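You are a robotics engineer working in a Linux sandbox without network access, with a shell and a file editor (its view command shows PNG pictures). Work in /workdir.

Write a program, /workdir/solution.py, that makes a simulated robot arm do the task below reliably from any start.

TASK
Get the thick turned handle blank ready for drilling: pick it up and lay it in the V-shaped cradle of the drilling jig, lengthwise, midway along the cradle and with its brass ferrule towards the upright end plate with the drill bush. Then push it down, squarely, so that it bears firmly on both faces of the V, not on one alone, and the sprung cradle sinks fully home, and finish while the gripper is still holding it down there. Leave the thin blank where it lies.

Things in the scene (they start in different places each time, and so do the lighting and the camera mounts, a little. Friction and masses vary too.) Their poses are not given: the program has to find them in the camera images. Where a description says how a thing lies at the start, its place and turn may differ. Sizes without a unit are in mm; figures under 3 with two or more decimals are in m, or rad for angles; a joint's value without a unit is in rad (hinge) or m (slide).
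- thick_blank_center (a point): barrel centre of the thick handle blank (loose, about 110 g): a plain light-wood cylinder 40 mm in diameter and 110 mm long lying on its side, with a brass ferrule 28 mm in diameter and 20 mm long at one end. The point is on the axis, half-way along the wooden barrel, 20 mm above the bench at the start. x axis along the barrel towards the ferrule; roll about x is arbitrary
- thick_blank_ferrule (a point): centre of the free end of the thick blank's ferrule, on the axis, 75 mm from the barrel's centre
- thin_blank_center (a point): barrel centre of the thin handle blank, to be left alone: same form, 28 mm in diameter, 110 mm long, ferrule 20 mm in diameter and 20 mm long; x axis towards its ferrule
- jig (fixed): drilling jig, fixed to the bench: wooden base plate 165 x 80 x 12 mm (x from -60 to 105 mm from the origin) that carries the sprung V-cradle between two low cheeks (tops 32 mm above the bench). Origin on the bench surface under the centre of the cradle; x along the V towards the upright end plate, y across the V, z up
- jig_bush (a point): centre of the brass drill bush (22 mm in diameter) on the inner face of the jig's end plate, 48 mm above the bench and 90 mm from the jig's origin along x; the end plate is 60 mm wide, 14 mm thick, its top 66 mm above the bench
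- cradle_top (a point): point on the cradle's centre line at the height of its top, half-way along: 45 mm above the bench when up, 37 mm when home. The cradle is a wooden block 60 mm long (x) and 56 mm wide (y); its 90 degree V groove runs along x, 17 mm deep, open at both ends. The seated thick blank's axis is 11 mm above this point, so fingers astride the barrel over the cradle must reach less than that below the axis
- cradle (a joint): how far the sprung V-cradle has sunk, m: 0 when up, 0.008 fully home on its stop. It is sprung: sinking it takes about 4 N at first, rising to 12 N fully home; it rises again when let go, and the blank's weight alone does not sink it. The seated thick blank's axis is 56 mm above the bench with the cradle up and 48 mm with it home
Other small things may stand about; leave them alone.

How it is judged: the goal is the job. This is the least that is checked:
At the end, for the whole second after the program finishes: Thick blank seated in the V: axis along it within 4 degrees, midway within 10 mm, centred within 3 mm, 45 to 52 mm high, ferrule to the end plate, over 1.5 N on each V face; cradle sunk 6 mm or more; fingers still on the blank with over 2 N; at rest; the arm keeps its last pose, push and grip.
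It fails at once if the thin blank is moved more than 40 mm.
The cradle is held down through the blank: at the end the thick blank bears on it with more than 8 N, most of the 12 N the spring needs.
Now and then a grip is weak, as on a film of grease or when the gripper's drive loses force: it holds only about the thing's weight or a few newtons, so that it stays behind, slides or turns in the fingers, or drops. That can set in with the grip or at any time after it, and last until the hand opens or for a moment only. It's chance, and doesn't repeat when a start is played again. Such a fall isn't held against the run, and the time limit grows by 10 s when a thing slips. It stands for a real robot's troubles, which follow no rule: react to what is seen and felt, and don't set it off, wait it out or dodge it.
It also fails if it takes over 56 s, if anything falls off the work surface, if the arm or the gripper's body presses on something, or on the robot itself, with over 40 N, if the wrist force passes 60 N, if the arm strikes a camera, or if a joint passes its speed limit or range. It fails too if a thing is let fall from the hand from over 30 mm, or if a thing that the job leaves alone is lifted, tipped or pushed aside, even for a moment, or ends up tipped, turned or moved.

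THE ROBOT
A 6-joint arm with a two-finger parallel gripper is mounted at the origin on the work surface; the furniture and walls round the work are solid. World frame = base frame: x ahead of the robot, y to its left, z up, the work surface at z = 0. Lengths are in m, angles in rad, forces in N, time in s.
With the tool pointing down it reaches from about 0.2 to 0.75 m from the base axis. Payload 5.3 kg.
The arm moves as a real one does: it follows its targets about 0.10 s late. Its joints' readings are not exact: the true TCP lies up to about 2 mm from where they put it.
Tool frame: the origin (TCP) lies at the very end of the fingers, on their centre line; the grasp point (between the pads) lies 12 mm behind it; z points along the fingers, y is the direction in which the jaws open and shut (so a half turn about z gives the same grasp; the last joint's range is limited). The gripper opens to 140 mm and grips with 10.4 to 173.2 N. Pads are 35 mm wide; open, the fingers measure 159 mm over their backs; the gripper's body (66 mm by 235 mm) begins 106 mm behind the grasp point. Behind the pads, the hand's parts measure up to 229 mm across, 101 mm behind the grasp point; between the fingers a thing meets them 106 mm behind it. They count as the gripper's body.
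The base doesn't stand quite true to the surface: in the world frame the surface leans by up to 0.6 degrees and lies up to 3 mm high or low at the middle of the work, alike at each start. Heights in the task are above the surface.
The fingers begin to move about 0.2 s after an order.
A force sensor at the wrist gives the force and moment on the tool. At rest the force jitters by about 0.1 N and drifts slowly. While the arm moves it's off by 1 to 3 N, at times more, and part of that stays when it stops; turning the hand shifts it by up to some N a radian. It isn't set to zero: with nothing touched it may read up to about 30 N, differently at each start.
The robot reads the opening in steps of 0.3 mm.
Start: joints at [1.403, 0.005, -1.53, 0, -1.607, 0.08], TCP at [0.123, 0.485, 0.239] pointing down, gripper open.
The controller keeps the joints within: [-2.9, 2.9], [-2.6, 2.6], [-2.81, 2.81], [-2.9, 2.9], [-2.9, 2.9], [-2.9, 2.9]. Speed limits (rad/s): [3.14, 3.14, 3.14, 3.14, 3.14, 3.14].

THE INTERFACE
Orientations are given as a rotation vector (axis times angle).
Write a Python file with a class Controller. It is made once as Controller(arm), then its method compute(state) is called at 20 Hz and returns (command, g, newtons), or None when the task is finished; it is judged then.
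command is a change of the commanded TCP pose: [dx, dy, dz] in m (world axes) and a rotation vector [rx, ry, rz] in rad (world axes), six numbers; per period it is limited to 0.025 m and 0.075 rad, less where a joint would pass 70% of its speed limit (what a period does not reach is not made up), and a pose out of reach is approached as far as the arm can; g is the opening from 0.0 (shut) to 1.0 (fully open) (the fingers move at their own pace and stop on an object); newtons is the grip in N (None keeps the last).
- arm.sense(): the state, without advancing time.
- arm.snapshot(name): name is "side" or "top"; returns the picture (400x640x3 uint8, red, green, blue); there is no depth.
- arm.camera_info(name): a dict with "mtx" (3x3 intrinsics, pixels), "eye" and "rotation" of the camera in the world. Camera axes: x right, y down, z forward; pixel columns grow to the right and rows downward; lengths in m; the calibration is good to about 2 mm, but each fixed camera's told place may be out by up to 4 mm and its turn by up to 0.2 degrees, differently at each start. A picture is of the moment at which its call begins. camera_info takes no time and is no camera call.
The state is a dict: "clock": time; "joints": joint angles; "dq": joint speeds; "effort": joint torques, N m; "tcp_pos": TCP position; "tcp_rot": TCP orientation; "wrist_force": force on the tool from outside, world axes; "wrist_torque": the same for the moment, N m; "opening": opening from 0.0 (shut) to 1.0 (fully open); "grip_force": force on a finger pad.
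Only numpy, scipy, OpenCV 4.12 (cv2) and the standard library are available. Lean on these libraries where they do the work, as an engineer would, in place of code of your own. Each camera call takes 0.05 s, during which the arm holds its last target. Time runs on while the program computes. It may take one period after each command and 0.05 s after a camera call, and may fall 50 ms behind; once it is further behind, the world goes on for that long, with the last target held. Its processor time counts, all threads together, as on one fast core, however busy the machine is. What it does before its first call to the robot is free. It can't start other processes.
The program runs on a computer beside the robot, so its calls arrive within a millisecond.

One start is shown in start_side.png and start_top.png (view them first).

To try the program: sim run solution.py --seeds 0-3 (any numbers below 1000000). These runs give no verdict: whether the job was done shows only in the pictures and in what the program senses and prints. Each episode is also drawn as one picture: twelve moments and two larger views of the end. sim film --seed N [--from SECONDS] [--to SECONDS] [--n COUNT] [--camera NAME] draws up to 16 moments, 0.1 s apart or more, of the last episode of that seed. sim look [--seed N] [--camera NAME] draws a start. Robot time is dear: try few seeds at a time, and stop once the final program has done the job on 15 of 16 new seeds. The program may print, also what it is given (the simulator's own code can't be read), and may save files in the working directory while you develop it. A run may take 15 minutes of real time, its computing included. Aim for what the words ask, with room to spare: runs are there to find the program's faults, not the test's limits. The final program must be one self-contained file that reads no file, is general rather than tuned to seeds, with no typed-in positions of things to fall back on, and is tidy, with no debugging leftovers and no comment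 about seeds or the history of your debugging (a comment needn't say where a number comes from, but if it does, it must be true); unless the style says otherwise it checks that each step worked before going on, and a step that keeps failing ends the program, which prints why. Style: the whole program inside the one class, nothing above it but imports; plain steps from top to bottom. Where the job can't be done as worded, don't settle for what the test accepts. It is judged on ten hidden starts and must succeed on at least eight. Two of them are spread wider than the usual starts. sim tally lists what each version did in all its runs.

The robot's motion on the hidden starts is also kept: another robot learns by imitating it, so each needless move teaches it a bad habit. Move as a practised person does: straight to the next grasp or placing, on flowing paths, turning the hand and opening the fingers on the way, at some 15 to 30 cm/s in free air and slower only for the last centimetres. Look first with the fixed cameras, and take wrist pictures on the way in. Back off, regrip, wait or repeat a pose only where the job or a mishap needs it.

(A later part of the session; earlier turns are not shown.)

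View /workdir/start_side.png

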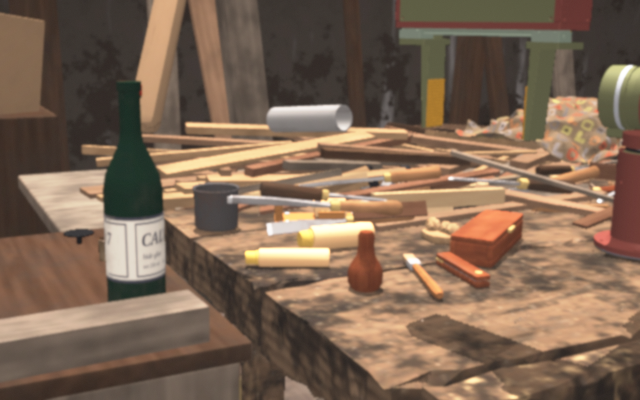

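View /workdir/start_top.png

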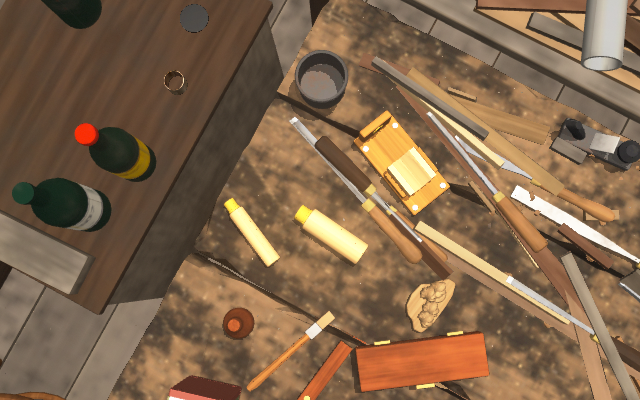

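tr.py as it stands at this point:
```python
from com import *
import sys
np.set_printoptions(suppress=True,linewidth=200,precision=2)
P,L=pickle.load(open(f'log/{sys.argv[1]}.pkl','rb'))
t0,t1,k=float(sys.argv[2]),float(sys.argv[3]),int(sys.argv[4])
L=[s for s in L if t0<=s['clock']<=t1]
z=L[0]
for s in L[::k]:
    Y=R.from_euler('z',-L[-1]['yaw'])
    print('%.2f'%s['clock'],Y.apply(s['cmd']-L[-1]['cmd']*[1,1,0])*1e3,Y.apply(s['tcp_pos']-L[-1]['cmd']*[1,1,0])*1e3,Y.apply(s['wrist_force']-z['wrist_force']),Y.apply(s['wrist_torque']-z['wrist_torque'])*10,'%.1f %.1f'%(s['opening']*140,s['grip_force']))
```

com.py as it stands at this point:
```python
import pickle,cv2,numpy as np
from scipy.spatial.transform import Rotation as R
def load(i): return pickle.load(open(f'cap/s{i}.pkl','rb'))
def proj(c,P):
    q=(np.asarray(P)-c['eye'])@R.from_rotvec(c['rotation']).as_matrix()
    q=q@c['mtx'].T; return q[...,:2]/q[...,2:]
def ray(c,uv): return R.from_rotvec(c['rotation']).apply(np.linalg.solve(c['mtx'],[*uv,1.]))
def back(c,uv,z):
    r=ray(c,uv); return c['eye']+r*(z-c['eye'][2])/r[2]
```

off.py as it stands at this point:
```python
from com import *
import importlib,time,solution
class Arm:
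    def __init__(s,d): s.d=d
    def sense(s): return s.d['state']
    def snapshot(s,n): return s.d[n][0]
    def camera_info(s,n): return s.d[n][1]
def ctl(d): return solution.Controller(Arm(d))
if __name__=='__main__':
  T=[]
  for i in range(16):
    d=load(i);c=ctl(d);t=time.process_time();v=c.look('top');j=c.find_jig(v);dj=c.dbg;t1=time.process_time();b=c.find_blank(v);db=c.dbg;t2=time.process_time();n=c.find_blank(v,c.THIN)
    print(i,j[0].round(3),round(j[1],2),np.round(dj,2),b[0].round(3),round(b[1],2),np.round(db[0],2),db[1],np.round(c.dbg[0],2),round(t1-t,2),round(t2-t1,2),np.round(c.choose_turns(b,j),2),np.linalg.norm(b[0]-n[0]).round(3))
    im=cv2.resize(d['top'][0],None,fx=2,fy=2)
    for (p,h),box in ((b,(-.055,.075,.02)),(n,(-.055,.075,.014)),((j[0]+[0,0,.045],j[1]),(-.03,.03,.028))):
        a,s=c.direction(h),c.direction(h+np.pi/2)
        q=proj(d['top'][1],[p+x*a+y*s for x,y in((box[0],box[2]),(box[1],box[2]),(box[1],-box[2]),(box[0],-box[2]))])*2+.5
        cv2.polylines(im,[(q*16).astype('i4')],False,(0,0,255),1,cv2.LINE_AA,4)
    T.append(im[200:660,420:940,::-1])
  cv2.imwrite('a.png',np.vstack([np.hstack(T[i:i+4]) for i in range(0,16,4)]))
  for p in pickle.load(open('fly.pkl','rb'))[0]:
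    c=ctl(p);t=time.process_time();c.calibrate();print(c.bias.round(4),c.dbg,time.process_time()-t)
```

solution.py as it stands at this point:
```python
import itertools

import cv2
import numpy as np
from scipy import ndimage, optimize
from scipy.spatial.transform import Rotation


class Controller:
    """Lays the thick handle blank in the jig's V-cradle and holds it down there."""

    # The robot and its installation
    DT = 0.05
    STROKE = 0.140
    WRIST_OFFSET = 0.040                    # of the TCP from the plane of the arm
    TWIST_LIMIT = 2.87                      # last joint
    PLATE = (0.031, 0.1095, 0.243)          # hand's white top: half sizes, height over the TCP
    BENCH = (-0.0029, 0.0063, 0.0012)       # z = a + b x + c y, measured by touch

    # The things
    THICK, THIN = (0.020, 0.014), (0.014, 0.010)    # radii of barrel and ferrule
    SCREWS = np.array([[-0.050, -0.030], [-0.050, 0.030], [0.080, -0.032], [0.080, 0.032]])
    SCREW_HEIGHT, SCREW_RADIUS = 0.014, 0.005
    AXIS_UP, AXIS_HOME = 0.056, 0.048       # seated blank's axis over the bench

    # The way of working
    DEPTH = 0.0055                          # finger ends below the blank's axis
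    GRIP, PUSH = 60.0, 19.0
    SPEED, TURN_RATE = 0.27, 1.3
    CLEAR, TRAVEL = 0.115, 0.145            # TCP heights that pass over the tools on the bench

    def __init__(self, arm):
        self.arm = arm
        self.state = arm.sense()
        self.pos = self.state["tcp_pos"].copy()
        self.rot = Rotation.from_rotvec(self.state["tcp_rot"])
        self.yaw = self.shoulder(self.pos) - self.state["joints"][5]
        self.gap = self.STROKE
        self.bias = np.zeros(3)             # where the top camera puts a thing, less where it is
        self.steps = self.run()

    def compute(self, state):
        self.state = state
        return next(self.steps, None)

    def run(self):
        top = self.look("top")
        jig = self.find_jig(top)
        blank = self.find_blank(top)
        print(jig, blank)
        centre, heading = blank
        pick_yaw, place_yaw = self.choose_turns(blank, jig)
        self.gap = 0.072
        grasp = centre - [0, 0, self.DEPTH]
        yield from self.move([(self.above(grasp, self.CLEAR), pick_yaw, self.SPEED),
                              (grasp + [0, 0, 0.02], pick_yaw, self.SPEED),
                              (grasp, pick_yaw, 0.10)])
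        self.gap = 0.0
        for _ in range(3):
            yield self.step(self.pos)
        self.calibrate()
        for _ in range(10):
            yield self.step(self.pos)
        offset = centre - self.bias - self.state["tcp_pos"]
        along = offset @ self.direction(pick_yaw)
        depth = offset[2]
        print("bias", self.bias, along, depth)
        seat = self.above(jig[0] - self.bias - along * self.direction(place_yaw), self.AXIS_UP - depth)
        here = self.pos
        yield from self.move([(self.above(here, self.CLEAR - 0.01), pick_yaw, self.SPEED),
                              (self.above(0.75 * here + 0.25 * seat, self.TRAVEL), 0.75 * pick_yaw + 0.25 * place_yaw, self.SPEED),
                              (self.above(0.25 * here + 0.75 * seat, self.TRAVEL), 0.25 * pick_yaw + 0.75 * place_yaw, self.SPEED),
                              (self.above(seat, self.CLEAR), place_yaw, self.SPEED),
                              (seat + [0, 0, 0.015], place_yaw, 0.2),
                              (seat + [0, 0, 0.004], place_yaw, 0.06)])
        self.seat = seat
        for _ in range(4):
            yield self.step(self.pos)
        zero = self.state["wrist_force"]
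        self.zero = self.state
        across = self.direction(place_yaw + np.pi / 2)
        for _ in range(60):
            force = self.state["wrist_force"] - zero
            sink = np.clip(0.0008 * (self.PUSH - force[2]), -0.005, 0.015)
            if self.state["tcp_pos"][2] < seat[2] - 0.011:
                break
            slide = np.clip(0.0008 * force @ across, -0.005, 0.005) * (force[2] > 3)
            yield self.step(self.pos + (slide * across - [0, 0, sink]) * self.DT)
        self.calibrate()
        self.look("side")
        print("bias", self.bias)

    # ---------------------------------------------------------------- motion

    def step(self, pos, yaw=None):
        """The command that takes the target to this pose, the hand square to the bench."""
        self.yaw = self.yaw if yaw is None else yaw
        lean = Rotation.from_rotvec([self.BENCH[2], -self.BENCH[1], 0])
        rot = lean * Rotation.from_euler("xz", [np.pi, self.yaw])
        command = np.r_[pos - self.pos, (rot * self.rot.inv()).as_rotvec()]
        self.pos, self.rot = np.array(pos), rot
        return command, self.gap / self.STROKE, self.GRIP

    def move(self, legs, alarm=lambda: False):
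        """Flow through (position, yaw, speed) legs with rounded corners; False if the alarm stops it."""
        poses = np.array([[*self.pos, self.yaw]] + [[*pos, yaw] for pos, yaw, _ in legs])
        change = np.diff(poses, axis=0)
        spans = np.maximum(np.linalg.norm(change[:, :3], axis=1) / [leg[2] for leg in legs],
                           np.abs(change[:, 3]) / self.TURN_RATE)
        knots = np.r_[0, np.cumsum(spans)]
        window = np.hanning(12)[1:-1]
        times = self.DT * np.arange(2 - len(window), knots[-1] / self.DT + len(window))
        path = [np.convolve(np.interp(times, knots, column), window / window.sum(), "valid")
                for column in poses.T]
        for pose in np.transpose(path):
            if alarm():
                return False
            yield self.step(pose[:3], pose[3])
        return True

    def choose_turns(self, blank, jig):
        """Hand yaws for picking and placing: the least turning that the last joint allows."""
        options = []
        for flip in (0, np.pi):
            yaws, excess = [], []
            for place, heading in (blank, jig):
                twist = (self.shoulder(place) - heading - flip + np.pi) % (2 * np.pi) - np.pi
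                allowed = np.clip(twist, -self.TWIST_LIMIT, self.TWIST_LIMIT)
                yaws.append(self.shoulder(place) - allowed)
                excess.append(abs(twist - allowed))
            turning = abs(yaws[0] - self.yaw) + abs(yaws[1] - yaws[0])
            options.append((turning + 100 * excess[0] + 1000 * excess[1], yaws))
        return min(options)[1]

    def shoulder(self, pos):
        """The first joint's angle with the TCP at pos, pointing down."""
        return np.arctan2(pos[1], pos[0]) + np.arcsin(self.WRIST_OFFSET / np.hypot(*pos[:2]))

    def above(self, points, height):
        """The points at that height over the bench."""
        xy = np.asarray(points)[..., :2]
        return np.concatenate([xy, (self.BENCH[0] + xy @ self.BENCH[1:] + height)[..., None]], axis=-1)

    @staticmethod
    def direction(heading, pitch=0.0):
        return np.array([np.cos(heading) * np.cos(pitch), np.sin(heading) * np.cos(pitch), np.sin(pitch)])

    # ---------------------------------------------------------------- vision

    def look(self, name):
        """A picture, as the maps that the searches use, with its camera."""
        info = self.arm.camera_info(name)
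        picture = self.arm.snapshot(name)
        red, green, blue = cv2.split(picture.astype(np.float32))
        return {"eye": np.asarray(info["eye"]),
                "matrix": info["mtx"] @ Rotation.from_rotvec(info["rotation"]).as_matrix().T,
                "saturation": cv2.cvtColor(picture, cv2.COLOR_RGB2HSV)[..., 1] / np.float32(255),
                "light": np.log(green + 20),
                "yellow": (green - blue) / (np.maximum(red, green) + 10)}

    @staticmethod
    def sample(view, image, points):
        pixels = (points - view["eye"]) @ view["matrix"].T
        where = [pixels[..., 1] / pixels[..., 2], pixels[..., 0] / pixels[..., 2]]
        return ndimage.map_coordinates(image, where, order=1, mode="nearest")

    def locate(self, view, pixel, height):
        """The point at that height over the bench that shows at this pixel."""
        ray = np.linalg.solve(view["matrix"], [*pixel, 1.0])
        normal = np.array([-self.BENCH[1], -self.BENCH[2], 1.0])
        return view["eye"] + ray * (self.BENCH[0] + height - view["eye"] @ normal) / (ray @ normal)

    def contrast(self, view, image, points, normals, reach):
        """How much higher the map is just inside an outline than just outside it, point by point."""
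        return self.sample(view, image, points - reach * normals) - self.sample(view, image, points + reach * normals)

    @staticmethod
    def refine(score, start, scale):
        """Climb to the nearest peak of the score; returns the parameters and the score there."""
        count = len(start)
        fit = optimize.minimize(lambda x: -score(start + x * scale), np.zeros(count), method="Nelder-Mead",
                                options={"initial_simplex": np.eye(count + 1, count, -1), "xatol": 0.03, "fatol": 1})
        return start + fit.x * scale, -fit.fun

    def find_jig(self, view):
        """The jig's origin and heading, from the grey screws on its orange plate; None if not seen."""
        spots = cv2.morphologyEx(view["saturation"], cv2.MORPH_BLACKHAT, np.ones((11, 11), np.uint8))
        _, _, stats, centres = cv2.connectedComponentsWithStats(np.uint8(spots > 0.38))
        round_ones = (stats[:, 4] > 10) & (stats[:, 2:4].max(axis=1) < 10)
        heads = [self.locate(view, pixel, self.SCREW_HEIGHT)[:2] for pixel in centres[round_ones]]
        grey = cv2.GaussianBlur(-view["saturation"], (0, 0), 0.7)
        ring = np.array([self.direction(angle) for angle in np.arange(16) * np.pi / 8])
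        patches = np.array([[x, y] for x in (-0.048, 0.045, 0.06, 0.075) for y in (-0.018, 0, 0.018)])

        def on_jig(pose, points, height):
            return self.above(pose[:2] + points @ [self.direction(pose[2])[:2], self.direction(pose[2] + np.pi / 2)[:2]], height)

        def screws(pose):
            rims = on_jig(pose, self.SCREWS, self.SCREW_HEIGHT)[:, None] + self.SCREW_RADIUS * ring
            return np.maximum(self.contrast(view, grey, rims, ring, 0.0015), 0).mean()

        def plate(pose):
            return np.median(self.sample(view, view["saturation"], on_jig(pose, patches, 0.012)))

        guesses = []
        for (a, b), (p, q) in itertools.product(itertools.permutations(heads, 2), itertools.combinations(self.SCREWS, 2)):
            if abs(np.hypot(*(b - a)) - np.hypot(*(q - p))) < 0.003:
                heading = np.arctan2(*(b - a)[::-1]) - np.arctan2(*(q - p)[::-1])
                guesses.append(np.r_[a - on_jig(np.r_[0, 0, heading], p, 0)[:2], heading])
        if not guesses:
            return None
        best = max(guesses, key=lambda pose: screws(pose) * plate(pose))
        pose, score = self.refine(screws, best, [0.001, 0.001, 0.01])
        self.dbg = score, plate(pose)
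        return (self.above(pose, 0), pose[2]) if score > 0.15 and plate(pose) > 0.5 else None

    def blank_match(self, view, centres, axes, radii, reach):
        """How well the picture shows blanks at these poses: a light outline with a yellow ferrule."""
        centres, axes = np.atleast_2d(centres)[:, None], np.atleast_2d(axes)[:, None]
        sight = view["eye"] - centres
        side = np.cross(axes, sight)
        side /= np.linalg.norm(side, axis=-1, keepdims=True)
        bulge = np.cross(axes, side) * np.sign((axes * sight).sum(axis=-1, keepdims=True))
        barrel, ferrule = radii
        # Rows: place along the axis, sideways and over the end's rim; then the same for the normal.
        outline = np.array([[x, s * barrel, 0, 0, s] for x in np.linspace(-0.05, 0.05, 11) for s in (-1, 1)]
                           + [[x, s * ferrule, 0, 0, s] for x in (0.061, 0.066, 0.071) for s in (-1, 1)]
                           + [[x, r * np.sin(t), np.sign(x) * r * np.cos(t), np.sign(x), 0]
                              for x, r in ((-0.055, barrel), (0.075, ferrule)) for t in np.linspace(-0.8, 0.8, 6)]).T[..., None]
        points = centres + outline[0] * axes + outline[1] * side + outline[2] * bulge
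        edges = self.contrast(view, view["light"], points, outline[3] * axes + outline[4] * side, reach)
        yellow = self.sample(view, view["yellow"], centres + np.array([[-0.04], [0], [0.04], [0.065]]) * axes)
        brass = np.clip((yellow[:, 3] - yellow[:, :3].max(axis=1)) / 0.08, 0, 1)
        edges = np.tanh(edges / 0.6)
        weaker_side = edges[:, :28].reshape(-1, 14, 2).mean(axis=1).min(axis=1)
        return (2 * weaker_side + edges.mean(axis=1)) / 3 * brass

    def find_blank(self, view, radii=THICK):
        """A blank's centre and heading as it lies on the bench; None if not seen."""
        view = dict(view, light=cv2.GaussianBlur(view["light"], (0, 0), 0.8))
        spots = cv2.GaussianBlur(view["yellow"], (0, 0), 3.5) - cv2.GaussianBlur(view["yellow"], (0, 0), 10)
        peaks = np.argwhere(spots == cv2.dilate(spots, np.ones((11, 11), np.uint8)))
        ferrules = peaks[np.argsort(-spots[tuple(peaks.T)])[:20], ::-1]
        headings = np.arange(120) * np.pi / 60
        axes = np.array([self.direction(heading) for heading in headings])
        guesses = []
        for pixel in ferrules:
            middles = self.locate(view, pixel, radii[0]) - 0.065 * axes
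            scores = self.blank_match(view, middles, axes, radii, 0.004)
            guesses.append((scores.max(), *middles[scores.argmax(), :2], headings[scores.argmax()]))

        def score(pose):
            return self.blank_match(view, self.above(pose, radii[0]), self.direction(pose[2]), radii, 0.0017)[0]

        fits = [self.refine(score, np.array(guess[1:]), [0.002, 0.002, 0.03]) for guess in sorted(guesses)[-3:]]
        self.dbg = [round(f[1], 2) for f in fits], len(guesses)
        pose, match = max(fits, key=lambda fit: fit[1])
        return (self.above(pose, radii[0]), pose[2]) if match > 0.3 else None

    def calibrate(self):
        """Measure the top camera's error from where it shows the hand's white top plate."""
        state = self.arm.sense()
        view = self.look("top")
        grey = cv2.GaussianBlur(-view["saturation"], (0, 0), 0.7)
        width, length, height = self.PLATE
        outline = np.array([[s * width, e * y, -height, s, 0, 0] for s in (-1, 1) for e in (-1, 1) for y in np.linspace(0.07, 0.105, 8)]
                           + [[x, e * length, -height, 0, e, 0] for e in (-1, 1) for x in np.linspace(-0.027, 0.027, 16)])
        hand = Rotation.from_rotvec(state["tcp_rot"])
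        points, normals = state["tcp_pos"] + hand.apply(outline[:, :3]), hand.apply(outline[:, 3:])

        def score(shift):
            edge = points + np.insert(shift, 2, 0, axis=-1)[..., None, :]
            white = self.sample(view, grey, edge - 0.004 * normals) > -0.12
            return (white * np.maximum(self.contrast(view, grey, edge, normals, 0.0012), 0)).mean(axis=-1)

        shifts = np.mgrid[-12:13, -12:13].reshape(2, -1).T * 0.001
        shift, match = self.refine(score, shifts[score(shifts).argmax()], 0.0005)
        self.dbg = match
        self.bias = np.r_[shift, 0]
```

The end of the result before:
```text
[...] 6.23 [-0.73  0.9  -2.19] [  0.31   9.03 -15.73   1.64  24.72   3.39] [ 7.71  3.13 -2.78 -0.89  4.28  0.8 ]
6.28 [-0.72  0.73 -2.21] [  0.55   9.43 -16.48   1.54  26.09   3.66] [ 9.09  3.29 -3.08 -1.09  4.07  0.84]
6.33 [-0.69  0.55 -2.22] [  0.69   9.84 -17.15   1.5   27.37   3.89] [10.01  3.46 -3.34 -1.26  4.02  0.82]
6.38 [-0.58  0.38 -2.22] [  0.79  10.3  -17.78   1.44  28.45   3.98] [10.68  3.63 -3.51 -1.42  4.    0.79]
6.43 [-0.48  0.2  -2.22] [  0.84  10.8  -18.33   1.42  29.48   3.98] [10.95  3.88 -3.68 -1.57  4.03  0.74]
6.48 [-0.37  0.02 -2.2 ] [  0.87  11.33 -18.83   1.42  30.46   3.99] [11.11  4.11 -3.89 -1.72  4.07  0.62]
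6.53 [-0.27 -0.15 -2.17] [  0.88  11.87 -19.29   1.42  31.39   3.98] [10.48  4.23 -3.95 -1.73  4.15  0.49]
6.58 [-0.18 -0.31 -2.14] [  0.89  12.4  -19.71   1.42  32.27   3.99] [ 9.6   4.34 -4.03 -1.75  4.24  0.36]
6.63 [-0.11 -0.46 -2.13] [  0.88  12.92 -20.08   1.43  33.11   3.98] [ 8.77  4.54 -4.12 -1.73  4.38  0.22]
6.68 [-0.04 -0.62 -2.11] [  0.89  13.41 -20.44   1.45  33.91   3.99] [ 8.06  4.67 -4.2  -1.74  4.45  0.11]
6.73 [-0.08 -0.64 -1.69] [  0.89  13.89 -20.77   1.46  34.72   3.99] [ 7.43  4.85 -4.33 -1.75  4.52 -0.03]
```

```bash
cd /workdir; python3 - <<'E'
s=open('solution.py').read()
a=s.index("    def run(self):");b=s.index("    # ---------------------------------------------------------------- motion")
s=s[:a]+'''    def run(self):
        lookout = self.pos
        view = self.look("top")
        jig = self.find_jig(view)
        if jig is None:
            print("Stopped: the jig is not to be seen.")
            return
        for _ in range(4):
            blank = self.find_blank(view)
            if blank is None:
                print("Stopped: the thick blank is not to be seen.")
                return
            pick_yaw, place_yaw = self.choose_turns(blank, jig)
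            if ((yield from self.reach(blank, pick_yaw))
                    and (yield from self.take(blank, jig, place_yaw))
                    and (yield from self.seat(jig))):
                print("Done: the blank is held down in the cradle.")
                return
            view = yield from self.stand_back(lookout)
        print("Stopped: four tries did not seat the blank.")

    # ----------------------------------------------------------------- steps

    def reach(self, blank, yaw):
        """Bring the fingers astride the middle of the barrel."""
        self.gap = 0.072
        grasp = blank[0] - self.bias - [0, 0, self.DEPTH]
        return (yield from self.move([(self.above(grasp, self.CLEAR), yaw, self.SPEED),
                                      (grasp + [0, 0, 0.02], yaw, self.SPEED),
                                      (grasp, yaw, 0.10)]))

    def grip(self):
        """Close the fingers; True if they then hold the barrel's width firmly."""
        self.gap = 0.0
        yield from self.wait(3)
        self.calibrate()
        for _ in range(16):
            yield from self.wait(1)
            if self.firm():
                return True
        return False

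    def take(self, blank, jig, yaw):
        if not (yield from self.grip()):
            print("No grip", self.width())
            return False
        along = (blank[0] - self.bias - self.state["tcp_pos"]) @ self.direction(self.yaw)
        self.depth = blank[0][2] - self.state["tcp_pos"][2]
        start, turn = self.pos, yaw - self.yaw
        end = self.above(jig[0] - self.bias - along * self.direction(yaw), self.AXIS_UP - self.depth)
        end += self.TEST * self.direction(yaw + np.pi / 2)
        self.end = end
        print("bias", self.bias.round(4), "jig", jig[0].round(4), round(jig[1], 3), "along %.4f depth %.4f" % (along, self.depth))
        arch = [(self.above(start + share * (end - start), height), self.yaw + share * turn, self.SPEED)
                for share, height in ((0, self.CLEAR), (0.25, self.TRAVEL), (0.75, self.TRAVEL), (1, self.CLEAR))]
        self.seen = False

        def alarm():
            if not self.seen and np.hypot(*(self.state["tcp_pos"] - end)[:2]) < 0.025:
                self.seen = True
                self.look("side")
            return self.width() < 0.034
        return (yield from self.move(arch + [(end + [0, 0, 0.015], yaw, 0.2), (end + [0, 0, 0.002], yaw, 0.06)], alarm))

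    TEST = 0.0

    def seat(self, jig):
        """Push the blank home; if it gives or sits badly, let it settle in the V and grip it anew."""
        for _ in range(4):
            if (yield from self.push(jig)):
                return True
            if self.width() < 0.034:
                return False
            sunk = np.clip(0.001 * (self.load[2] - 3), 0, self.AXIS_UP - self.AXIS_HOME)
            yield from self.glide(self.state["tcp_pos"] + [0, 0, sunk])
            self.gap = 0.052
            yield from self.wait(5)
            yield from self.glide(self.above(self.end, self.AXIS_UP - self.DEPTH))
            if not (yield from self.grip()):
                return False
            self.depth = self.above(self.pos, self.AXIS_UP)[2] - self.state["tcp_pos"][2]
        return False

    def push(self, jig):
        """Sink the cradle onto its stop, giving way sideways until both faces of the V bear."""
        home = self.above(jig[0], self.AXIS_HOME - self.depth)[2]
        across = self.direction(jig[1] + np.pi / 2)
        zero = np.zeros(3)
        for _ in range(3):
            yield from self.wait(1)
            zero += self.state["wrist_force"] / 3
        self.t0 = self.state["clock"]
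        steady = 0
        for _ in range(80):
            self.load = self.state["wrist_force"] - zero
            down, sideways = self.load[2], self.load @ across
            high = self.state["tcp_pos"][2] - home
            if high < -0.0015 or not self.firm():
                print("The blank gives in the fingers.", self.state["clock"])
                return False
            square = abs(sideways) < max(0.15 * down, 1.5)
            steady = steady + 1 if square and down > self.PUSH - 4 else 0
            if steady == 4:
                break
            sink = np.clip(0.001 * (self.PUSH - down), 0, 0.014) if not steady else 0
            slide = 0 if square or down < 2 else np.clip(0.0008 * sideways, -0.006, 0.006)
            yield self.step(self.pos + (slide * across - [0, 0, sink]) * self.DT)
        print("t0 %.2f t %.2f high %.2f load %s side %.1f steady %d lat %.2f" % (self.t0, self.state["clock"], high * 1e3, self.load.round(1), sideways, steady, (self.state["tcp_pos"] - self.end) @ across * 1e3))
        return steady == 4 and high < 0.0012

    def stand_back(self, lookout):
        """Open the hand, get out of the top camera's way and take a new picture."""
        print("lost", self.state["clock"])
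        self.gap = 0.06
        yield from self.wait(5)
        yaw = self.shoulder(lookout) - np.clip(self.shoulder(self.pos) - self.yaw, -2, 2)
        yield from self.move([(self.above(self.pos, self.TRAVEL), self.yaw, self.SPEED), (lookout, yaw, self.SPEED)])
        return self.look("top")

    def width(self):
        return self.state["opening"] * self.STROKE

    def firm(self):
        return abs(self.width() - 2 * self.THICK[0]) < 0.002 and self.state["grip_force"] > 0.85 * self.GRIP

'''+s[b:]
s=s.replace('''    def choose_turns(''','''    def glide(self, pos):
        """A short, slow move."""
        return (yield from self.move([(pos, self.yaw, 0.05)]))

    def wait(self, periods):
        for _ in range(periods):
            yield self.step(self.pos)

    def choose_turns(''').replace("DEPTH = 0.0055","DEPTH = 0.007 ")
open('solution.py','w').write(s)
w=open('wrap.txt').read()
w=w.replace("        super().__init__(_Arm(arm))","""        super().__init__(_Arm(arm)); s.arm.snapshot('side')
    def run(s):
        yield from super().run()
        t=s.state['clock']; f=s.state['wrist_force']
        s.arm.snapshot('top'); s.arm.snapshot('side')
        yield from s.wait(20)
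        print('end %.2f drift'%t,(s.state['wrist_force']-f).round(1),'grip',s.state['grip_force'])""")
open('wrap.txt','w').write(w)
E
cat solution.py wrap.txt > dev.py; sim run dev.py --seeds 2-7
```

```text
seed 2: ran (15.74 s, 0.09 s of it while the program computed)
  peaks (forces smoothed over 0.04 s; joint_speed as a share of its limit): {'wrist_N': 29.64, 'joint_speed': 0.57}
  printed:
    log/3546554.pkl
    bias [0.0044 0.0016 0.    ] jig [0.5188 0.1709 0.0006] 0.625 along -0.0033 depth 0.0063
    t0 5.44 t 6.69 high 1.55 load [-4.7 -1.4 26.1] side 1.7 steady 4 lat 1.40
    The blank gives in the fingers. 9.8917
    t0 11.89 t 13.34 high -0.94 load [-3.8 -0.6 20. ] side 1.7 steady 4 lat 1.38
    Done: the blank is held down in the cradle.
    end 13.34 drift [-0.   0.1  0. ] grip 60.00183820724487
seed 3: ran (9.27 s, 0.12 s of it while the program computed)
  peaks (forces smoothed over 0.04 s; joint_speed as a share of its limit): {'wrist_N': 23.45, 'joint_speed': 0.16}
  printed:
    log/3701620.pkl
    bias [ 0.0023 -0.002   0.    ] jig [5.087e-01 1.647e-01 5.000e-04] 0.767 along 0.0010 depth 0.0062
    t0 5.52 t 6.87 high 0.03 load [-4.4 -0.9 24.7] side 2.4 steady 4 lat 1.44
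    Done: the blank is held down in the cradle.
    end 6.87 drift [ 0.1 -0.   0.1] grip 59.697126933024265
seed 4: ran (8.85 s, 0.1 s of it while the program computed)
  peaks (forces smoothed over 0.04 s; joint_speed as a share of its limit): {'wrist_N': 18.34, 'joint_speed': 0.16}
  printed:
    log/3720650.pkl
    bias [-0.0023  0.0012  0.    ] jig [0.5374 0.1767 0.0007] 0.62 along 0.0006 depth 0.0063
    t0 5.25 t 6.45 high 0.15 load [-4.6 -2.1 19.5] side 1.0 steady 4 lat -0.17
    Done: the blank is held down in the cradle.
    end 6.45 drift [-0.2 -0.1  0.1] grip 59.93874371051788
seed 5: ran (9.23 s, 0.08 s of it while the program computed)
  peaks (forces smoothed over 0.04 s; joint_speed as a share of its limit): {'wrist_N': 21.43, 'joint_speed': 0.16}
  printed:
    log/3457063.pkl
    bias [0.0014 0.0006 0.    ] jig [0.5356 0.1835 0.0007] 0.679 along -0.0012 depth 0.0063
    t0 5.18 t 6.83 high 0.08 load [-6.  -0.9 21.4] side 3.0 steady 4 lat -0.02
    Done: the blank is held down in the cradle.
    end 6.83 drift [-0.   0.1 -0.1] grip 59.9970281124115
seed 6: ran (9.08 s, 0.08 s of it while the program computed)
  peaks (forces smoothed over 0.04 s; joint_speed as a share of its limit): {'wrist_N': 24.82, 'joint_speed': 0.17}
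  printed:
    log/3543733.pkl
    bias [ 0.0029 -0.0013  0.    ] jig [0.5517 0.1643 0.0008] 0.654 along -0.0011 depth 0.0063
    t0 5.23 t 6.68 high 0.04 load [-3.7 -0.7 25.8] side 1.7 steady 4 lat 1.05
    Done: the blank is held down in the cradle.
    end 6.68 drift [0.  0.2 0. ] grip 59.990102648735046
seed 7: ran (10.14 s, 0.09 s of it while the program computed)
  peaks (forces smoothed over 0.04 s; joint_speed as a share of its limit): {'wrist_N': 21.5, 'joint_speed': 0.51}
  printed:
    log/3721143.pkl
    bias [0.0021 0.0001 0.    ] jig [0.5418 0.188  0.0007] 0.664 along -0.0006 depth 0.0063
    t0 6.44 t 7.74 high 0.08 load [-4.4 -0.7 22.2] side 2.2 steady 4 lat 1.06
    Done: the blank is held down in the cradle.
    end 7.74 drift [ 0.  -0.   0.1] grip 60.00044882297516
seed 2 drawn, picture: /workdir/pics/film_32_2.png
seed 3 drawn, picture: /workdir/pics/film_32_3.png
seed 4 drawn, picture: /workdir/pics/film_32_4.png
seed 5 drawn, picture: /workdir/pics/film_32_5.png
seed 6 drawn, picture: /workdir/pics/film_32_6.png
seed 7 drawn, picture: /workdir/pics/film_32_7.png
6 run
```

```bash
cd /workdir; python3 tr.py 3546554 2.2 13.4 2; cat > z.py <<'E'
from com import *
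import glob
T=[]
for n in ['3546554','3701620','3720650','3457063','3543733','3721143']:
    P,L=pickle.load(open(f'log/{n}.pkl','rb'))
    S=[p for p in P if 'side' in p]
    for p in S[1],S[-1]:
        u,v=proj(p['side'][1],p['state']['tcp_pos']).astype(int)
        T.append(cv2.resize(p['side'][0][v-30:v+25,u-55:u+45,::-1],None,fx=4,fy=4,interpolation=cv2.INTER_CUBIC))
    print(S[1]['state']['tcp_pos'])
cv2.imwrite('a.png',np.vstack([np.hstack(T[i:i+4]) for i in range(0,12,4)]))
E
python3 z.py
```

View /workdir/a.png

```text
2.24 [ 24.06 234.88  19.91] [ 25.32 237.69  44.25] [0. 0. 0.] [0. 0. 0.] 72.1 0.0
2.34 [ 24.06 234.88  14.87] [ 25.25 237.7   29.93] [ 0.66 -0.96  0.04] [ 0.02 -0.18  0.07] 72.1 0.0
2.44 [ 24.06 234.88  13.24] [ 25.07 237.21  21.03] [-0.42 -0.58  0.01] [-0.05 -0.23  0.12] 72.1 0.0
2.54 [ 24.06 234.88  13.06] [ 24.83 236.56  16.62] [ 0.58 -0.88  0.68] [-0.04 -0.24  0.17] 72.1 0.0
2.64 [ 24.06 234.88  13.06] [ 24.68 236.07  14.93] [ 0.35 -1.29  0.84] [-0.05 -0.22  0.18] 72.1 0.0
2.74 [ 24.06 234.88  13.06] [ 24.62 235.52  14.31] [ 0.94 -1.03  1.04] [ 0.02 -0.22  0.12] 72.1 0.0
2.89 [ 24.06 234.88  13.06] [ 24.53 234.92  13.87] [ 0.34 -0.71  1.  ] [ 0.   -0.36  0.19] 53.5 0.0
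2.99 [ 24.06 234.88  13.25] [ 24.43 234.86  13.72] [ 0.37 -1.2   2.41] [-0.18  0.32  0.05] 39.2 60.0
3.09 [ 24.06 234.88  16.48] [ 24.43 234.86  13.72] [ 0.49 -1.01  2.29] [0.04 0.62 0.08] 39.2 60.0
3.19 [ 24.06 234.88  27.57] [ 24.43 234.86  13.71] [ 0.73 -0.88  1.12] [ 0.29 -0.51  0.2 ] 39.9 7.3
3.29 [ 24.06 234.88  47.91] [ 21.38 234.19  15.82] [ 0.49 -2.03 -5.81] [ 0.14 -0.45  0.06] 39.2 59.5
3.39 [ 24.   234.35  73.47] [ 20.15 233.89  31.23] [-0.17 -1.18 -0.95] [ 0.19 -0.38  0.19] 39.2 60.0
3.49 [ 23.58 230.12  97.86] [ 21.31 233.93  54.97] [-0.08  0.4  -0.25] [ 0.68 -0.68  0.21] 39.2 60.0
3.59 [ 22.39 218.35 117.52] [ 22.04 231.63  80.4 ] [0.64 0.16 1.22] [ 1.97 -0.68  0.08] 39.2 60.0
3.69 [ 20.41 198.68 131.53] [ 21.83 223.45 102.57] [-0.46  0.29  2.36] [ 2.7  -0.62 -0.05] 39.2 60.0
3.79 [ 17.96 174.37 140.12] [ 20.5  207.4  119.33] [0.01 1.7  1.73] [ 2.29 -0.46 -0.12] 39.2 60.0
3.89 [ 15.35 148.46 144.2 ] [ 18.36 185.11 130.45] [1.02 0.79 2.17] [ 1.51 -0.25 -0.12] 39.2 60.0
3.99 [ 12.66 121.83 145.25] [ 15.85 159.79 136.64] [2.4  0.11 0.15] [ 1.29  0.55 -0.17] 39.2 60.0
4.09 [  9.96  95.06 145.02] [ 14.05 133.32 139.91] [ 0.91 -2.88 -0.9 ] [ 1.43  0.18 -0.29] 39.2 60.0
4.19 [  7.31  68.74 142.73] [ 12.03 106.37 141.06] [1.01 0.29 1.54] [ 1.46  0.28 -0.32] 39.2 60.0
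4.29 [  4.76  43.44 136.51] [  8.65  79.65 141.04] [ 2.09 -0.85 -0.83] [ 1.46  0.74 -0.47] 39.2 60.0
4.39 [  2.51  21.08 125.84] [  4.72  53.84 140.58] [-3.51 -0.3   0.09] [ 1.6   3.24 -0.58] 39.2 60.0
4.49 [  0.92   5.38 111.27] [  3.74  29.73 134.5 ] [-0.37  0.57  3.01] [ 0.52  1.59 -0.55] 39.2 60.0
4.64 [ 0.18 -2.03 94.1 ] [  0.81   5.98 117.31] [-0.13 -2.34  1.03] [ 1.49  3.11 -0.74] 39.2 60.0
4.74 [ 0.01 -3.73 77.39] [  0.77  -1.18 105.73] [ 1.22 -3.2   2.35] [ 0.81  2.   -0.51] 39.2 60.0
4.84 [ 0.   -3.79 64.74] [ 0.31 -4.85 89.18] [ 2.25 -0.63 -0.8 ] [ 1.28  2.24 -0.6 ] 39.2 60.0
4.94 [ 0.   -3.79 57.26] [ 0.1  -5.56 74.17] [ 0.69 -1.74 -1.5 ] [ 1.99  2.03 -0.7 ] 39.2 60.0
5.04 [ 0.   -3.79 53.71] [ 0.   -5.53 63.25] [-0.59 -0.38 -1.64] [ 2.16  2.23 -0.77] 39.2 60.0
5.14 [ 0.   -3.79 52.42] [-0.1  -5.5  57.13] [-0.12 -1.37 -0.83] [ 2.14  2.18 -0.68] 39.2 60.0
5.24 [ 0.   -3.79 52.23] [ 0.07 -5.1  54.56] [0.23 1.08 3.32] [ 8.17  2.55 -0.34] 39.2 60.0
5.34 [ 0.   -3.79 52.23] [ 0.45 -4.21 53.76] [0.29 1.71 3.64] [ 9.02  2.33 -0.34] 39.2 60.0
5.44 [ 0.   -3.79 51.53] [ 0.5  -4.09 53.46] [0.37 1.93 4.32] [ 8.97  2.08 -0.32] 39.2 60.0
5.54 [ 0.   -3.79 50.13] [ 0.52 -3.99 53.  ] [-0.03  2.28  4.83] [ 9.66  1.99 -0.38] 39.2 60.0
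5.64 [ 0.   -3.79 48.73] [ 0.52 -3.82 51.67] [0.94 2.89 5.57] [11.45  1.57 -0.34] 39.2 60.0
5.74 [ 0.   -3.79 47.33] [ 0.51 -3.68 50.21] [0.86 2.85 7.11] [13.62  1.52 -0.29] 39.2 60.0
5.84 [ 0.   -3.62 45.93] [ 0.51 -3.57 48.84] [0.45 4.13 8.46] [15.65  1.8  -0.3 ] 39.2 60.0
5.94 [ 0.   -3.41 44.55] [ 0.52 -3.46 47.54] [0.09 5.03 9.22] [17.57  2.26 -0.2 ] 39.2 60.0
6.04 [ 0.   -3.09 43.26] [ 0.54 -3.35 46.29] [ 0.58  6.11 10.43] [19.56  2.51 -0.3 ] 39.2 60.0
6.14 [ 0.   -2.73 42.08] [ 0.56 -3.25 45.1 ] [ 0.27  6.48 11.28] [21.2   2.54 -0.17] 39.2 60.0
6.24 [ 0.   -2.14 41.38] [ 0.64 -2.86 44.27] [-0.23  9.83 16.66] [30.6   4.01 -0.16] 39.2 60.0
6.34 [ 0.   -1.54 41.16] [ 0.73 -2.54 43.87] [-1.32 10.7  23.62] [33.63  7.62 -0.12] 39.2 60.0
6.44 [ 0.   -0.98 41.16] [ 0.76 -2.49 43.82] [-2.75  8.29 27.64] [26.65 11.71 -0.36] 39.2 60.0
6.54 [ 0.   -0.82 41.16] [ 0.79 -2.42 43.8 ] [-3.89  4.11 29.52] [15.72 14.52  0.1 ] 39.2 60.0
6.64 [ 0.   -0.82 41.16] [ 0.8  -2.39 43.79] [-4.29  3.51 30.04] [13.7  15.04  0.4 ] 39.2 60.0
6.74 [ 0.02 -0.85 41.36] [ 0.8  -2.39 43.79] [-4.27  3.49 30.09] [13.74 15.1   0.37] 39.2 60.0
6.84 [ 0.11 -1.03 42.58] [ 0.8  -2.39 43.79] [-4.2   3.59 30.02] [13.71 15.04  0.47] 39.2 60.0
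6.94 [ 0.31 -1.44 45.34] [ 0.8  -2.39 43.79] [-4.18  3.56 30.06] [13.67 15.04  0.43] 39.2 60.0
7.04 [ 0.56 -1.93 48.66] [ 0.8  -2.39 43.79] [-4.36  3.29 29.93] [13.79 15.05  0.55] 39.2 60.0
7.14 [ 0.73 -2.26 50.92] [ 0.74 -2.36 43.96] [ 1.18  1.55 13.67] [9.76 1.63 0.26] 39.2 60.0
7.24 [ 0.79 -2.38 51.71] [ 0.69 -2.34 44.89] [ 2.5   1.32 10.95] [ 8.69 -4.1   0.32] 39.2 60.0
7.34 [ 0.8  -2.39 51.79] [ 0.68 -2.33 45.73] [2.58 2.07 9.72] [ 8.85 -5.27  0.26] 39.2 60.0
7.44 [ 0.8  -2.39 51.79] [ 0.67 -2.33 45.97] [3.18 1.68 9.56] [ 8.9  -5.94  0.31] 39.2 60.0
7.54 [ 0.8  -2.39 51.79] [ 0.67 -2.33 46.  ] [3.29 1.79 9.3 ] [ 8.79 -5.98  0.17] 39.2 60.0
7.64 [ 0.79 -2.41 51.76] [ 0.18 -2.25 45.92] [ 0.98 -0.53  1.85] [ 2.87  1.64 -0.78] 45.6 0.0
7.74 [ 0.67 -2.62 51.43] [-1.38 -1.89 45.85] [ 0.11 -0.67 -0.11] [ 2.66  2.67 -0.7 ] 51.2 0.0
7.84 [ 0.41 -3.07 50.71] [-1.42 -1.89 46.6 ] [-0.22 -1.25  0.72] [ 1.96  2.09 -0.65] 51.9 0.0
7.94 [ 0.15 -3.53 49.98] [-0.86 -2.02 47.21] [ 0.54 -1.35  1.1 ] [ 1.87  1.92 -0.7 ] 51.9 0.0
8.04 [ 0.02 -3.76 49.61] [-0.66 -2.07 47.49] [ 1.15 -0.99  1.23] [ 1.94  1.65 -0.71] 51.9 0.0
8.14 [ 0.   -3.79 49.56] [-0.4  -2.13 48.23] [ 0.62 -1.07  1.61] [ 1.87  2.02 -0.69] 51.9 0.0
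8.24 [ 0.   -3.79 49.56] [-0.21 -2.44 48.91] [ 0.57 -0.98  0.98] [ 1.91  2.11 -0.69] 51.9 0.0
8.34 [ 0.   -3.79 49.56] [-0.16 -3.05 49.42] [ 0.56 -1.09  1.16] [ 2.03  2.18 -0.78] 51.9 0.0
8.49 [ 0.   -3.79 49.56] [ 0.02 -3.12 49.83] [-0.58  1.88  3.38] [14.64  4.7  -0.85] 39.2 60.0
8.59 [ 0.   -3.79 49.56] [ 0.4  -3.2  50.25] [-0.09  2.18  2.21] [11.6   4.13 -0.91] 39.2 60.0
8.69 [ 0.   -3.79 48.16] [ 0.41 -3.2  50.26] [-0.47  2.16  2.28] [11.08  4.19 -0.89] 39.2 60.0
8.79 [ 0.   -3.79 46.76] [ 0.41 -3.2  50.26] [-0.23  2.16  2.46] [11.1   4.18 -0.94] 39.2 60.0
8.89 [ 0.   -3.79 45.36] [ 0.41 -3.2  50.26] [-0.27  2.25  2.35] [11.03  4.21 -0.87] 39.2 60.0
8.99 [ 0.   -3.79 43.96] [ 0.83 -3.29 50.26] [-1.57  3.29  3.76] [12.84  6.12 -1.24] 39.2 60.0
9.09 [ 0.   -3.79 42.56] [ 2.85 -3.76 50.16] [-0.48  3.14  4.9 ] [13.76  6.13 -1.8 ] 39.2 60.0
9.19 [ 0.   -3.79 41.16] [ 2.96 -3.78 48.79] [-0.08  3.21  5.44] [13.84  5.59 -1.77] 39.2 60.0
9.29 [ 0.   -3.7  39.76] [ 2.9  -3.73 46.65] [1.52 4.45 7.22] [17.46  1.5  -1.74] 39.2 60.0
9.39 [ 0.   -3.45 38.5 ] [ 2.88 -3.72 45.14] [1.27 5.41 9.38] [19.25  2.06 -1.9 ] 39.2 60.0
9.49 [ 0.   -3.17 37.34] [ 2.87 -3.7  43.92] [ 1.04  6.05 10.17] [21.07  2.21 -1.98] 39.2 60.0
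9.59 [ 0.   -2.84 36.27] [ 2.87 -3.69 42.86] [ 0.65  6.57 11.28] [22.48  2.46 -2.16] 39.2 60.0
9.69 [ 0.   -2.25 35.91] [ 2.88 -3.61 42.28] [-0.15 11.85 20.54] [35.41  6.16 -2.25] 39.2 60.0
9.79 [ 0.   -2.06 34.6 ] [ 2.77 -3.69 41.02] [1.59 4.91 8.5 ] [20.75  0.01 -1.34] 39.2 61.2
9.89 [ 0.01 -1.96 34.  ] [ 2.77 -3.69 40.06] [1.79 5.05 9.14] [21.23 -0.12 -1.4 ] 39.2 61.7
9.99 [ 0.17 -2.06 34.57] [ 2.78 -3.69 39.17] [ 1.78  5.17 10.08] [21.53 -0.12 -1.39] 39.2 62.1
10.09 [ 0.73 -2.4  36.48] [ 2.78 -3.69 39.11] [ 1.67  4.96 10.34] [21.69  0.17 -1.41] 39.2 62.1
10.19 [ 1.6  -2.95 39.5 ] [ 2.78 -3.69 39.11] [ 1.64  5.04 10.21] [21.71  0.23 -1.39] 39.2 62.1
10.29 [ 2.36 -3.43 42.14] [ 2.84 -3.7  39.32] [-1.23  5.36  9.11] [23.22  7.96 -0.76] 39.2 61.6
10.39 [ 2.71 -3.65 43.35] [ 2.84 -3.7  41.12] [-1.6   6.12  8.34] [23.22  8.62 -0.65] 39.2 60.6
10.49 [ 2.77 -3.69 43.57] [ 2.89 -3.74 42.53] [-2.47  4.54  6.79] [19.56 10.58 -0.43] 39.2 60.5
10.59 [ 2.77 -3.69 43.57] [ 2.89 -3.74 43.01] [-2.13  4.09  6.33] [18.34  9.9  -0.49] 39.2 60.5
10.69 [ 2.77 -3.69 43.57] [ 2.89 -3.74 43.08] [-1.9   4.18  6.35] [18.48  9.89 -0.51] 39.2 60.5
10.79 [ 2.77 -3.69 43.57] [ 2.89 -3.75 43.09] [-2.05  4.27  6.16] [18.51  9.84 -0.53] 39.2 60.5
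10.89 [ 2.69 -3.69 43.76] [ 3.52 -5.65 44.04] [-1.15 -3.64  6.04] [-4.3   7.3   0.02] 49.7 2.1
10.99 [ 2.21 -3.71 44.79] [ 3.6  -5.82 44.52] [ 1.24 -4.68  4.67] [-4.67  1.3  -0.66] 51.6 1.9
11.09 [ 1.32 -3.74 46.71] [ 3.42 -5.74 45.12] [ 2.92 -2.89  4.39] [-1.52 -3.9  -1.18] 51.9 1.6
11.19 [ 0.47 -3.77 48.55] [ 2.22 -5.44 45.51] [ 3.22 -1.84  4.59] [ 1.25 -4.97 -1.34] 51.9 1.4
11.29 [ 0.06 -3.79 49.43] [ 0.34 -5.01 45.56] [ 3.08 -1.26  4.27] [ 1.3  -4.86 -1.41] 51.9 1.3
11.39 [ 0.   -3.79 49.56] [-0.84 -4.73 45.91] [ 2.16 -1.88  3.37] [ 1.5  -4.03 -1.26] 51.9 1.1
11.49 [ 0.   -3.79 49.56] [-1.57 -4.56 46.85] [ 0.16 -1.31  0.9 ] [ 2.11  2.13 -0.74] 51.9 0.0
11.59 [ 0.   -3.79 49.56] [-1.09 -4.13 47.84] [ 0.96 -1.18  0.6 ] [ 2.05  2.   -0.67] 51.9 0.0
11.74 [ 0.   -3.79 49.56] [-0.45 -3.36 49.06] [-0.26 -0.64  4.34] [ 6.07  4.74 -0.78] 39.2 60.0
11.84 [ 0.   -3.79 49.56] [-0.28 -3.26 49.43] [ 0.86 -1.61 -0.02] [ 2.07  2.26 -0.66] 39.2 60.0
11.94 [ 0.   -3.79 48.16] [-0.2  -3.27 49.64] [ 0.89 -1.41  0.3 ] [ 2.2   2.07 -0.64] 39.2 60.0
12.04 [ 0.   -3.79 46.76] [-0.21 -3.27 49.64] [ 0.66 -1.46 -0.1 ] [ 2.15  2.26 -0.79] 39.2 60.0
12.14 [ 0.   -3.79 45.36] [-0.2  -3.28 49.65] [ 0.92 -1.43 -0.02] [ 2.08  2.24 -0.72] 39.2 60.0
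12.24 [ 0.   -3.79 43.96] [ 0.44 -3.43 49.65] [ 0.69 -1.89 -0.45] [ 2.12  2.66 -0.7 ] 39.2 60.0
12.34 [ 0.   -3.63 42.56] [ 2.23 -3.77 49.56] [0.02 2.36 4.62] [12.14  5.81 -1.64] 39.2 60.0
12.44 [ 0.   -3.31 41.16] [ 2.28 -3.79 48.22] [-0.07  2.2   5.05] [11.85  6.16 -1.64] 39.2 60.0
12.54 [ 0.   -2.98 39.86] [ 2.27 -3.78 46.72] [0.32 2.9  6.68] [13.05  4.21 -1.62] 39.2 60.0
12.64 [ 0.   -2.55 38.71] [ 2.25 -3.74 45.01] [0.71 4.28 8.5 ] [16.02  2.01 -1.71] 39.2 60.0
12.74 [ 0.   -2.06 37.73] [ 2.25 -3.74 43.88] [1.47 4.57 9.48] [16.95  2.04 -1.52] 39.2 60.0
12.84 [ 0.   -1.52 36.83] [ 2.25 -3.73 42.97] [ 1.65  5.31 10.31] [17.63  1.8  -1.45] 39.2 60.0
12.94 [ 0.   -0.92 35.97] [ 2.13 -3.2  42.03] [ 0.81  6.12 10.79] [20.45  2.38 -1.6 ] 39.2 60.0
13.04 [ 0.   -0.35 35.16] [ 2.08 -2.78 41.19] [ 0.84  6.24 10.87] [20.8   2.87 -1.47] 39.2 60.0
13.14 [ 0.    0.   34.38] [ 2.1  -2.49 40.44] [ 0.15  1.35 11.61] [ 8.38  5.38 -0.52] 39.2 60.0
13.24 [ 0.    0.   34.38] [ 2.17 -2.41 40.15] [-2.26  0.17 18.87] [ 4.6  11.49  0.55] 39.2 60.0
13.34 [ 0.    0.   34.38] [ 2.18 -2.41 40.14] [-2.74  0.05 20.11] [ 4.81 12.9   0.74] 39.2 60.0
[0.50574549 0.19170335 0.12892985]
[0.50660221 0.18503524 0.12181307]
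[0.52735904 0.19262295 0.12646663]
[0.52381803 0.19587668 0.12120287]
[0.53170848 0.1819671  0.12562392]
[0.52080505 0.19579126 0.12444038]
```

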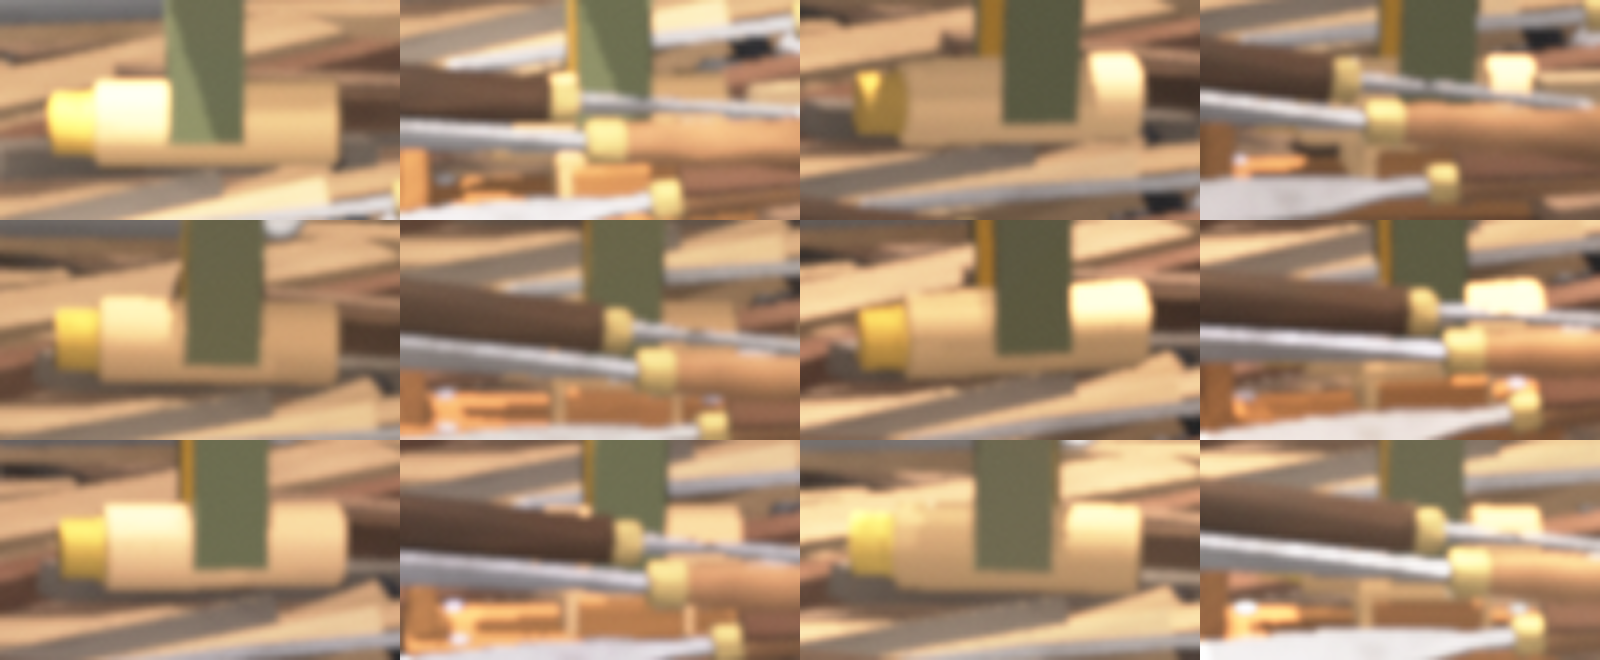

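```bash
cd /workdir; cat > z.py <<'E'
from off import *
np.set_printoptions(suppress=True,linewidth=200,precision=2)
N={0:'3680077',1:'3702722',2:'3546554',3:'3701620',4:'3720650',5:'3457063',6:'3543733',7:'3721143'}
D={k:pickle.load(open(f'log/{n}.pkl','rb')) for k,n in N.items()}
for plate in [(0.031,0.1095,0.243),(0.031,0.1095,0.238),(0.031,0.1095,0.248),(0.031,0.1105,0.243),(0.031,0.1105,0.248),(0.031,0.1115,0.243),(0.0315,0.1105,0.24)]:
  solution.Controller.PLATE=plate; rows=[]
  for k,(P,L) in D.items():
    T=[p for p in P if 'top' in p]
    c=ctl(T[0]);j=c.find_jig(c.look('top'))
    B=[];m=[]
    for p in T[1],T[-1]:
        c=ctl(p);c.calibrate();B.append(c.bias);m.append(c.dbg)
    ac=c.direction(j[1]+np.pi/2); fin=T[-1]['state']['tcp_pos']
    rows.append([*(B[1]-B[0])[:2]*1e3,(fin-j[0]+B[0])@ac*1e3,(fin-j[0]+B[1])@ac*1e3,m[0]*10,m[1]*10,L[int(len(L)*.3)]['yaw']])
  rows=np.array(rows);print(plate,rows.mean(0),rows.std(0))
  if plate==(0.031,0.1095,0.243):print(rows)
E
python3 z.py
```

```text
(0.031, 0.1095, 0.243) [ 0.33 -1.8   0.66 -0.95  1.63  1.7   0.71] [0.74 0.73 0.67 0.31 0.42 0.2  0.77]
[[-0.16 -2.48  0.85 -1.1   1.38  1.54  1.37]
 [-0.01 -0.7  -0.31 -0.75  1.65  2.16  0.82]
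 [ 1.31 -2.66  1.38 -1.54  2.55  1.62  0.55]
 [ 0.91 -2.88  1.44 -1.26  1.49  1.56  1.21]
 [-0.58 -1.16 -0.17 -0.77  1.42  1.69  0.67]
 [-0.61 -1.46 -0.02 -0.77  1.37  1.89  1.31]
 [ 0.51 -1.58  1.05 -0.51  1.17  1.54  0.91]
 [ 1.31 -1.5   1.06 -0.92  2.04  1.61 -1.18]]
(0.031, 0.1095, 0.238) [ 0.84 -2.75  0.18 -2.48  1.52  1.63  0.71] [0.87 0.79 0.69 0.27 0.31 0.17 0.77]
(0.031, 0.1095, 0.248) [-0.24 -0.76  0.97  0.52  1.73  1.77  0.71] [0.75 0.55 0.58 0.26 0.5  0.21 0.77]
(0.031, 0.1105, 0.243) [ 0.32 -1.46  1.24 -0.09  1.72  1.74  0.71] [0.41 0.41 0.45 0.21 0.51 0.2  0.77]
(0.031, 0.1105, 0.248) [-0.08 -0.43  1.61  1.33  1.7   1.74  0.71] [0.47 0.46 0.49 0.22 0.47 0.16 0.77]
(0.031, 0.1115, 0.243) [ 0.34 -1.14  1.92  0.82  1.59  1.66  0.71] [0.6  0.74 0.49 0.24 0.37 0.12 0.77]
(0.0315, 0.1105, 0.24) [ 0.69 -1.98  1.07 -0.92  1.75  1.79  0.71] [0.71 0.69 0.47 0.24 0.53 0.21 0.77]
```

```bash
cd /workdir; python3 - <<'E'
s=open('solution.py').read()
s=s.replace("(0.031, 0.1095, 0.243)","(0.031, 0.1105, 0.243)")
s=s.replace('''                "yellow": (green''','''                "green": (green - red) / (green + red + 20),
                "yellow": (green''')
s+='''
    def inspect(self, heading, along):
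        """Side view of the held blank: how far it has pitched (ferrule up) and slid along; None if not seen."""
        state = self.arm.sense()
        view = self.look("side")
        hand = Rotation.from_rotvec(state["tcp_rot"]).as_matrix()
        axis, up = hand[:, 0] * np.sign(hand[:, 0] @ self.direction(heading)), -hand[:, 2]
        near = hand[:, 1] * np.sign(hand[:, 1] @ (view["eye"] - state["tcp_pos"]))
        plane = np.array([axis, up])

        # The near finger's end gives the side camera's error.
        outline = np.array([[s * 0.0175, z, s, 0] for s in (-1, 1) for z in np.linspace(0.003, 0.02, 5)]
                           + [[x, 0, 0, -1] for x in np.linspace(-0.014, 0.014, 8)])

        def finger(shift):
            edge = state["tcp_pos"] + 0.0295 * near + (outline[:, :2] + shift[..., None, :]) @ plane
            return self.contrast(view, view["green"], edge, outline[:, 2:] @ plane, 0.0025).mean(axis=-1)

        shifts = np.mgrid[-14:15:2, -14:15:2].reshape(2, -1).T * 0.001
        shift, m1 = self.refine(finger, shifts[finger(shifts).argmax()], 0.001)
        pivot = state["tcp_pos"] + shift @ plane + self.depth * up
        box = np.array([[x, s * self.THICK[1], 0, s] for s in (-1, 1) for x in (-0.006, -0.002, 0.002, 0.006)]
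                       + [[e * 0.01, z, e, 0] for e in (-1, 1) for z in (-0.009, -0.003, 0.003, 0.009)])

        def ferrule(pose):
            cos, sin = np.cos(pose[..., :1]), np.sin(pose[..., :1])
            frame = np.stack([cos * axis + sin * up, cos * up - sin * axis], axis=-2)
            middle = pivot + 0.009 * near + (0.065 + along + pose[..., 1:]) * frame[..., 0, :]
            edges = self.contrast(view, view["yellow"], middle[..., None, :] + box[:, :2] @ frame, box[:, 2:] @ frame, 0.003)
            return np.minimum(edges, 0.2).mean(axis=-1)

        poses = np.mgrid[-1.6:1.61:0.04, -0.021:0.022:0.003].reshape(2, -1).T
        pose, match = self.refine(ferrule, poses[ferrule(poses).argmax()], [0.02, 0.001])
        far=np.abs(poses[:,0]-pose[0])>.4
        self.dbg = shift * 1e3, m1, match, ferrule(poses)[far].max()
        return pose if match > 0.06 else None
'''
open('solution.py','w').write(s)
E
cat > z.py <<'E'
from off import *
np.set_printoptions(suppress=True,linewidth=200,precision=3)
N={2:('3546554',-.0033),3:('3701620',.001),4:('3720650',.0006),5:('3457063',-.0012),6:('3543733',-.0011),7:('3721143',-.0006)}
for k,(n,al) in N.items():
    P,L=pickle.load(open(f'log/{n}.pkl','rb'))
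    p=[p for p in P if 'side' in p][1]
    c=ctl(p);c.depth=.0063;t=time.process_time();r=c.inspect(.7,al);print(k,np.degrees(r[0]).round(1),(r[1]*1e3).round(1),c.dbg,time.process_time()-t)
E
OMP_NUM_THREADS=1 python3 z.py
```

```text
2 0.5 -2.3 (array([ 8.835, -3.435]), np.float64(0.055853843688964844), np.float64(0.18221516907215118), np.float32(0.07407773)) 0.015023229000000027
3 -0.7 3.8 (array([0.995, 6.579]), np.float64(0.08037534356117249), np.float64(0.1631539911031723), np.float32(0.09465818)) 0.012271873000000044
4 0.1 -0.2 (array([ 2.025, -3.262]), np.float64(0.07175833731889725), np.float64(0.19075199961662292), np.float32(0.07278167)) 0.012031902999999955
5 -0.6 -0.1 (array([1.63 , 1.359]), np.float64(0.057683613151311874), np.float64(0.18585287034511566), np.float32(0.07433528)) 0.012001982999999994
6 1.4 1.4 (array([0.3  , 3.013]), np.float64(0.06703721731901169), np.float64(0.19353720545768738), np.float32(0.06915902)) 0.012046652999999963
7 -0.8 1.2 (array([2.876, 2.028]), np.float64(0.06504647433757782), np.float64(0.17957192659378052), np.float32(0.083261)) 0.011827092999999955
```

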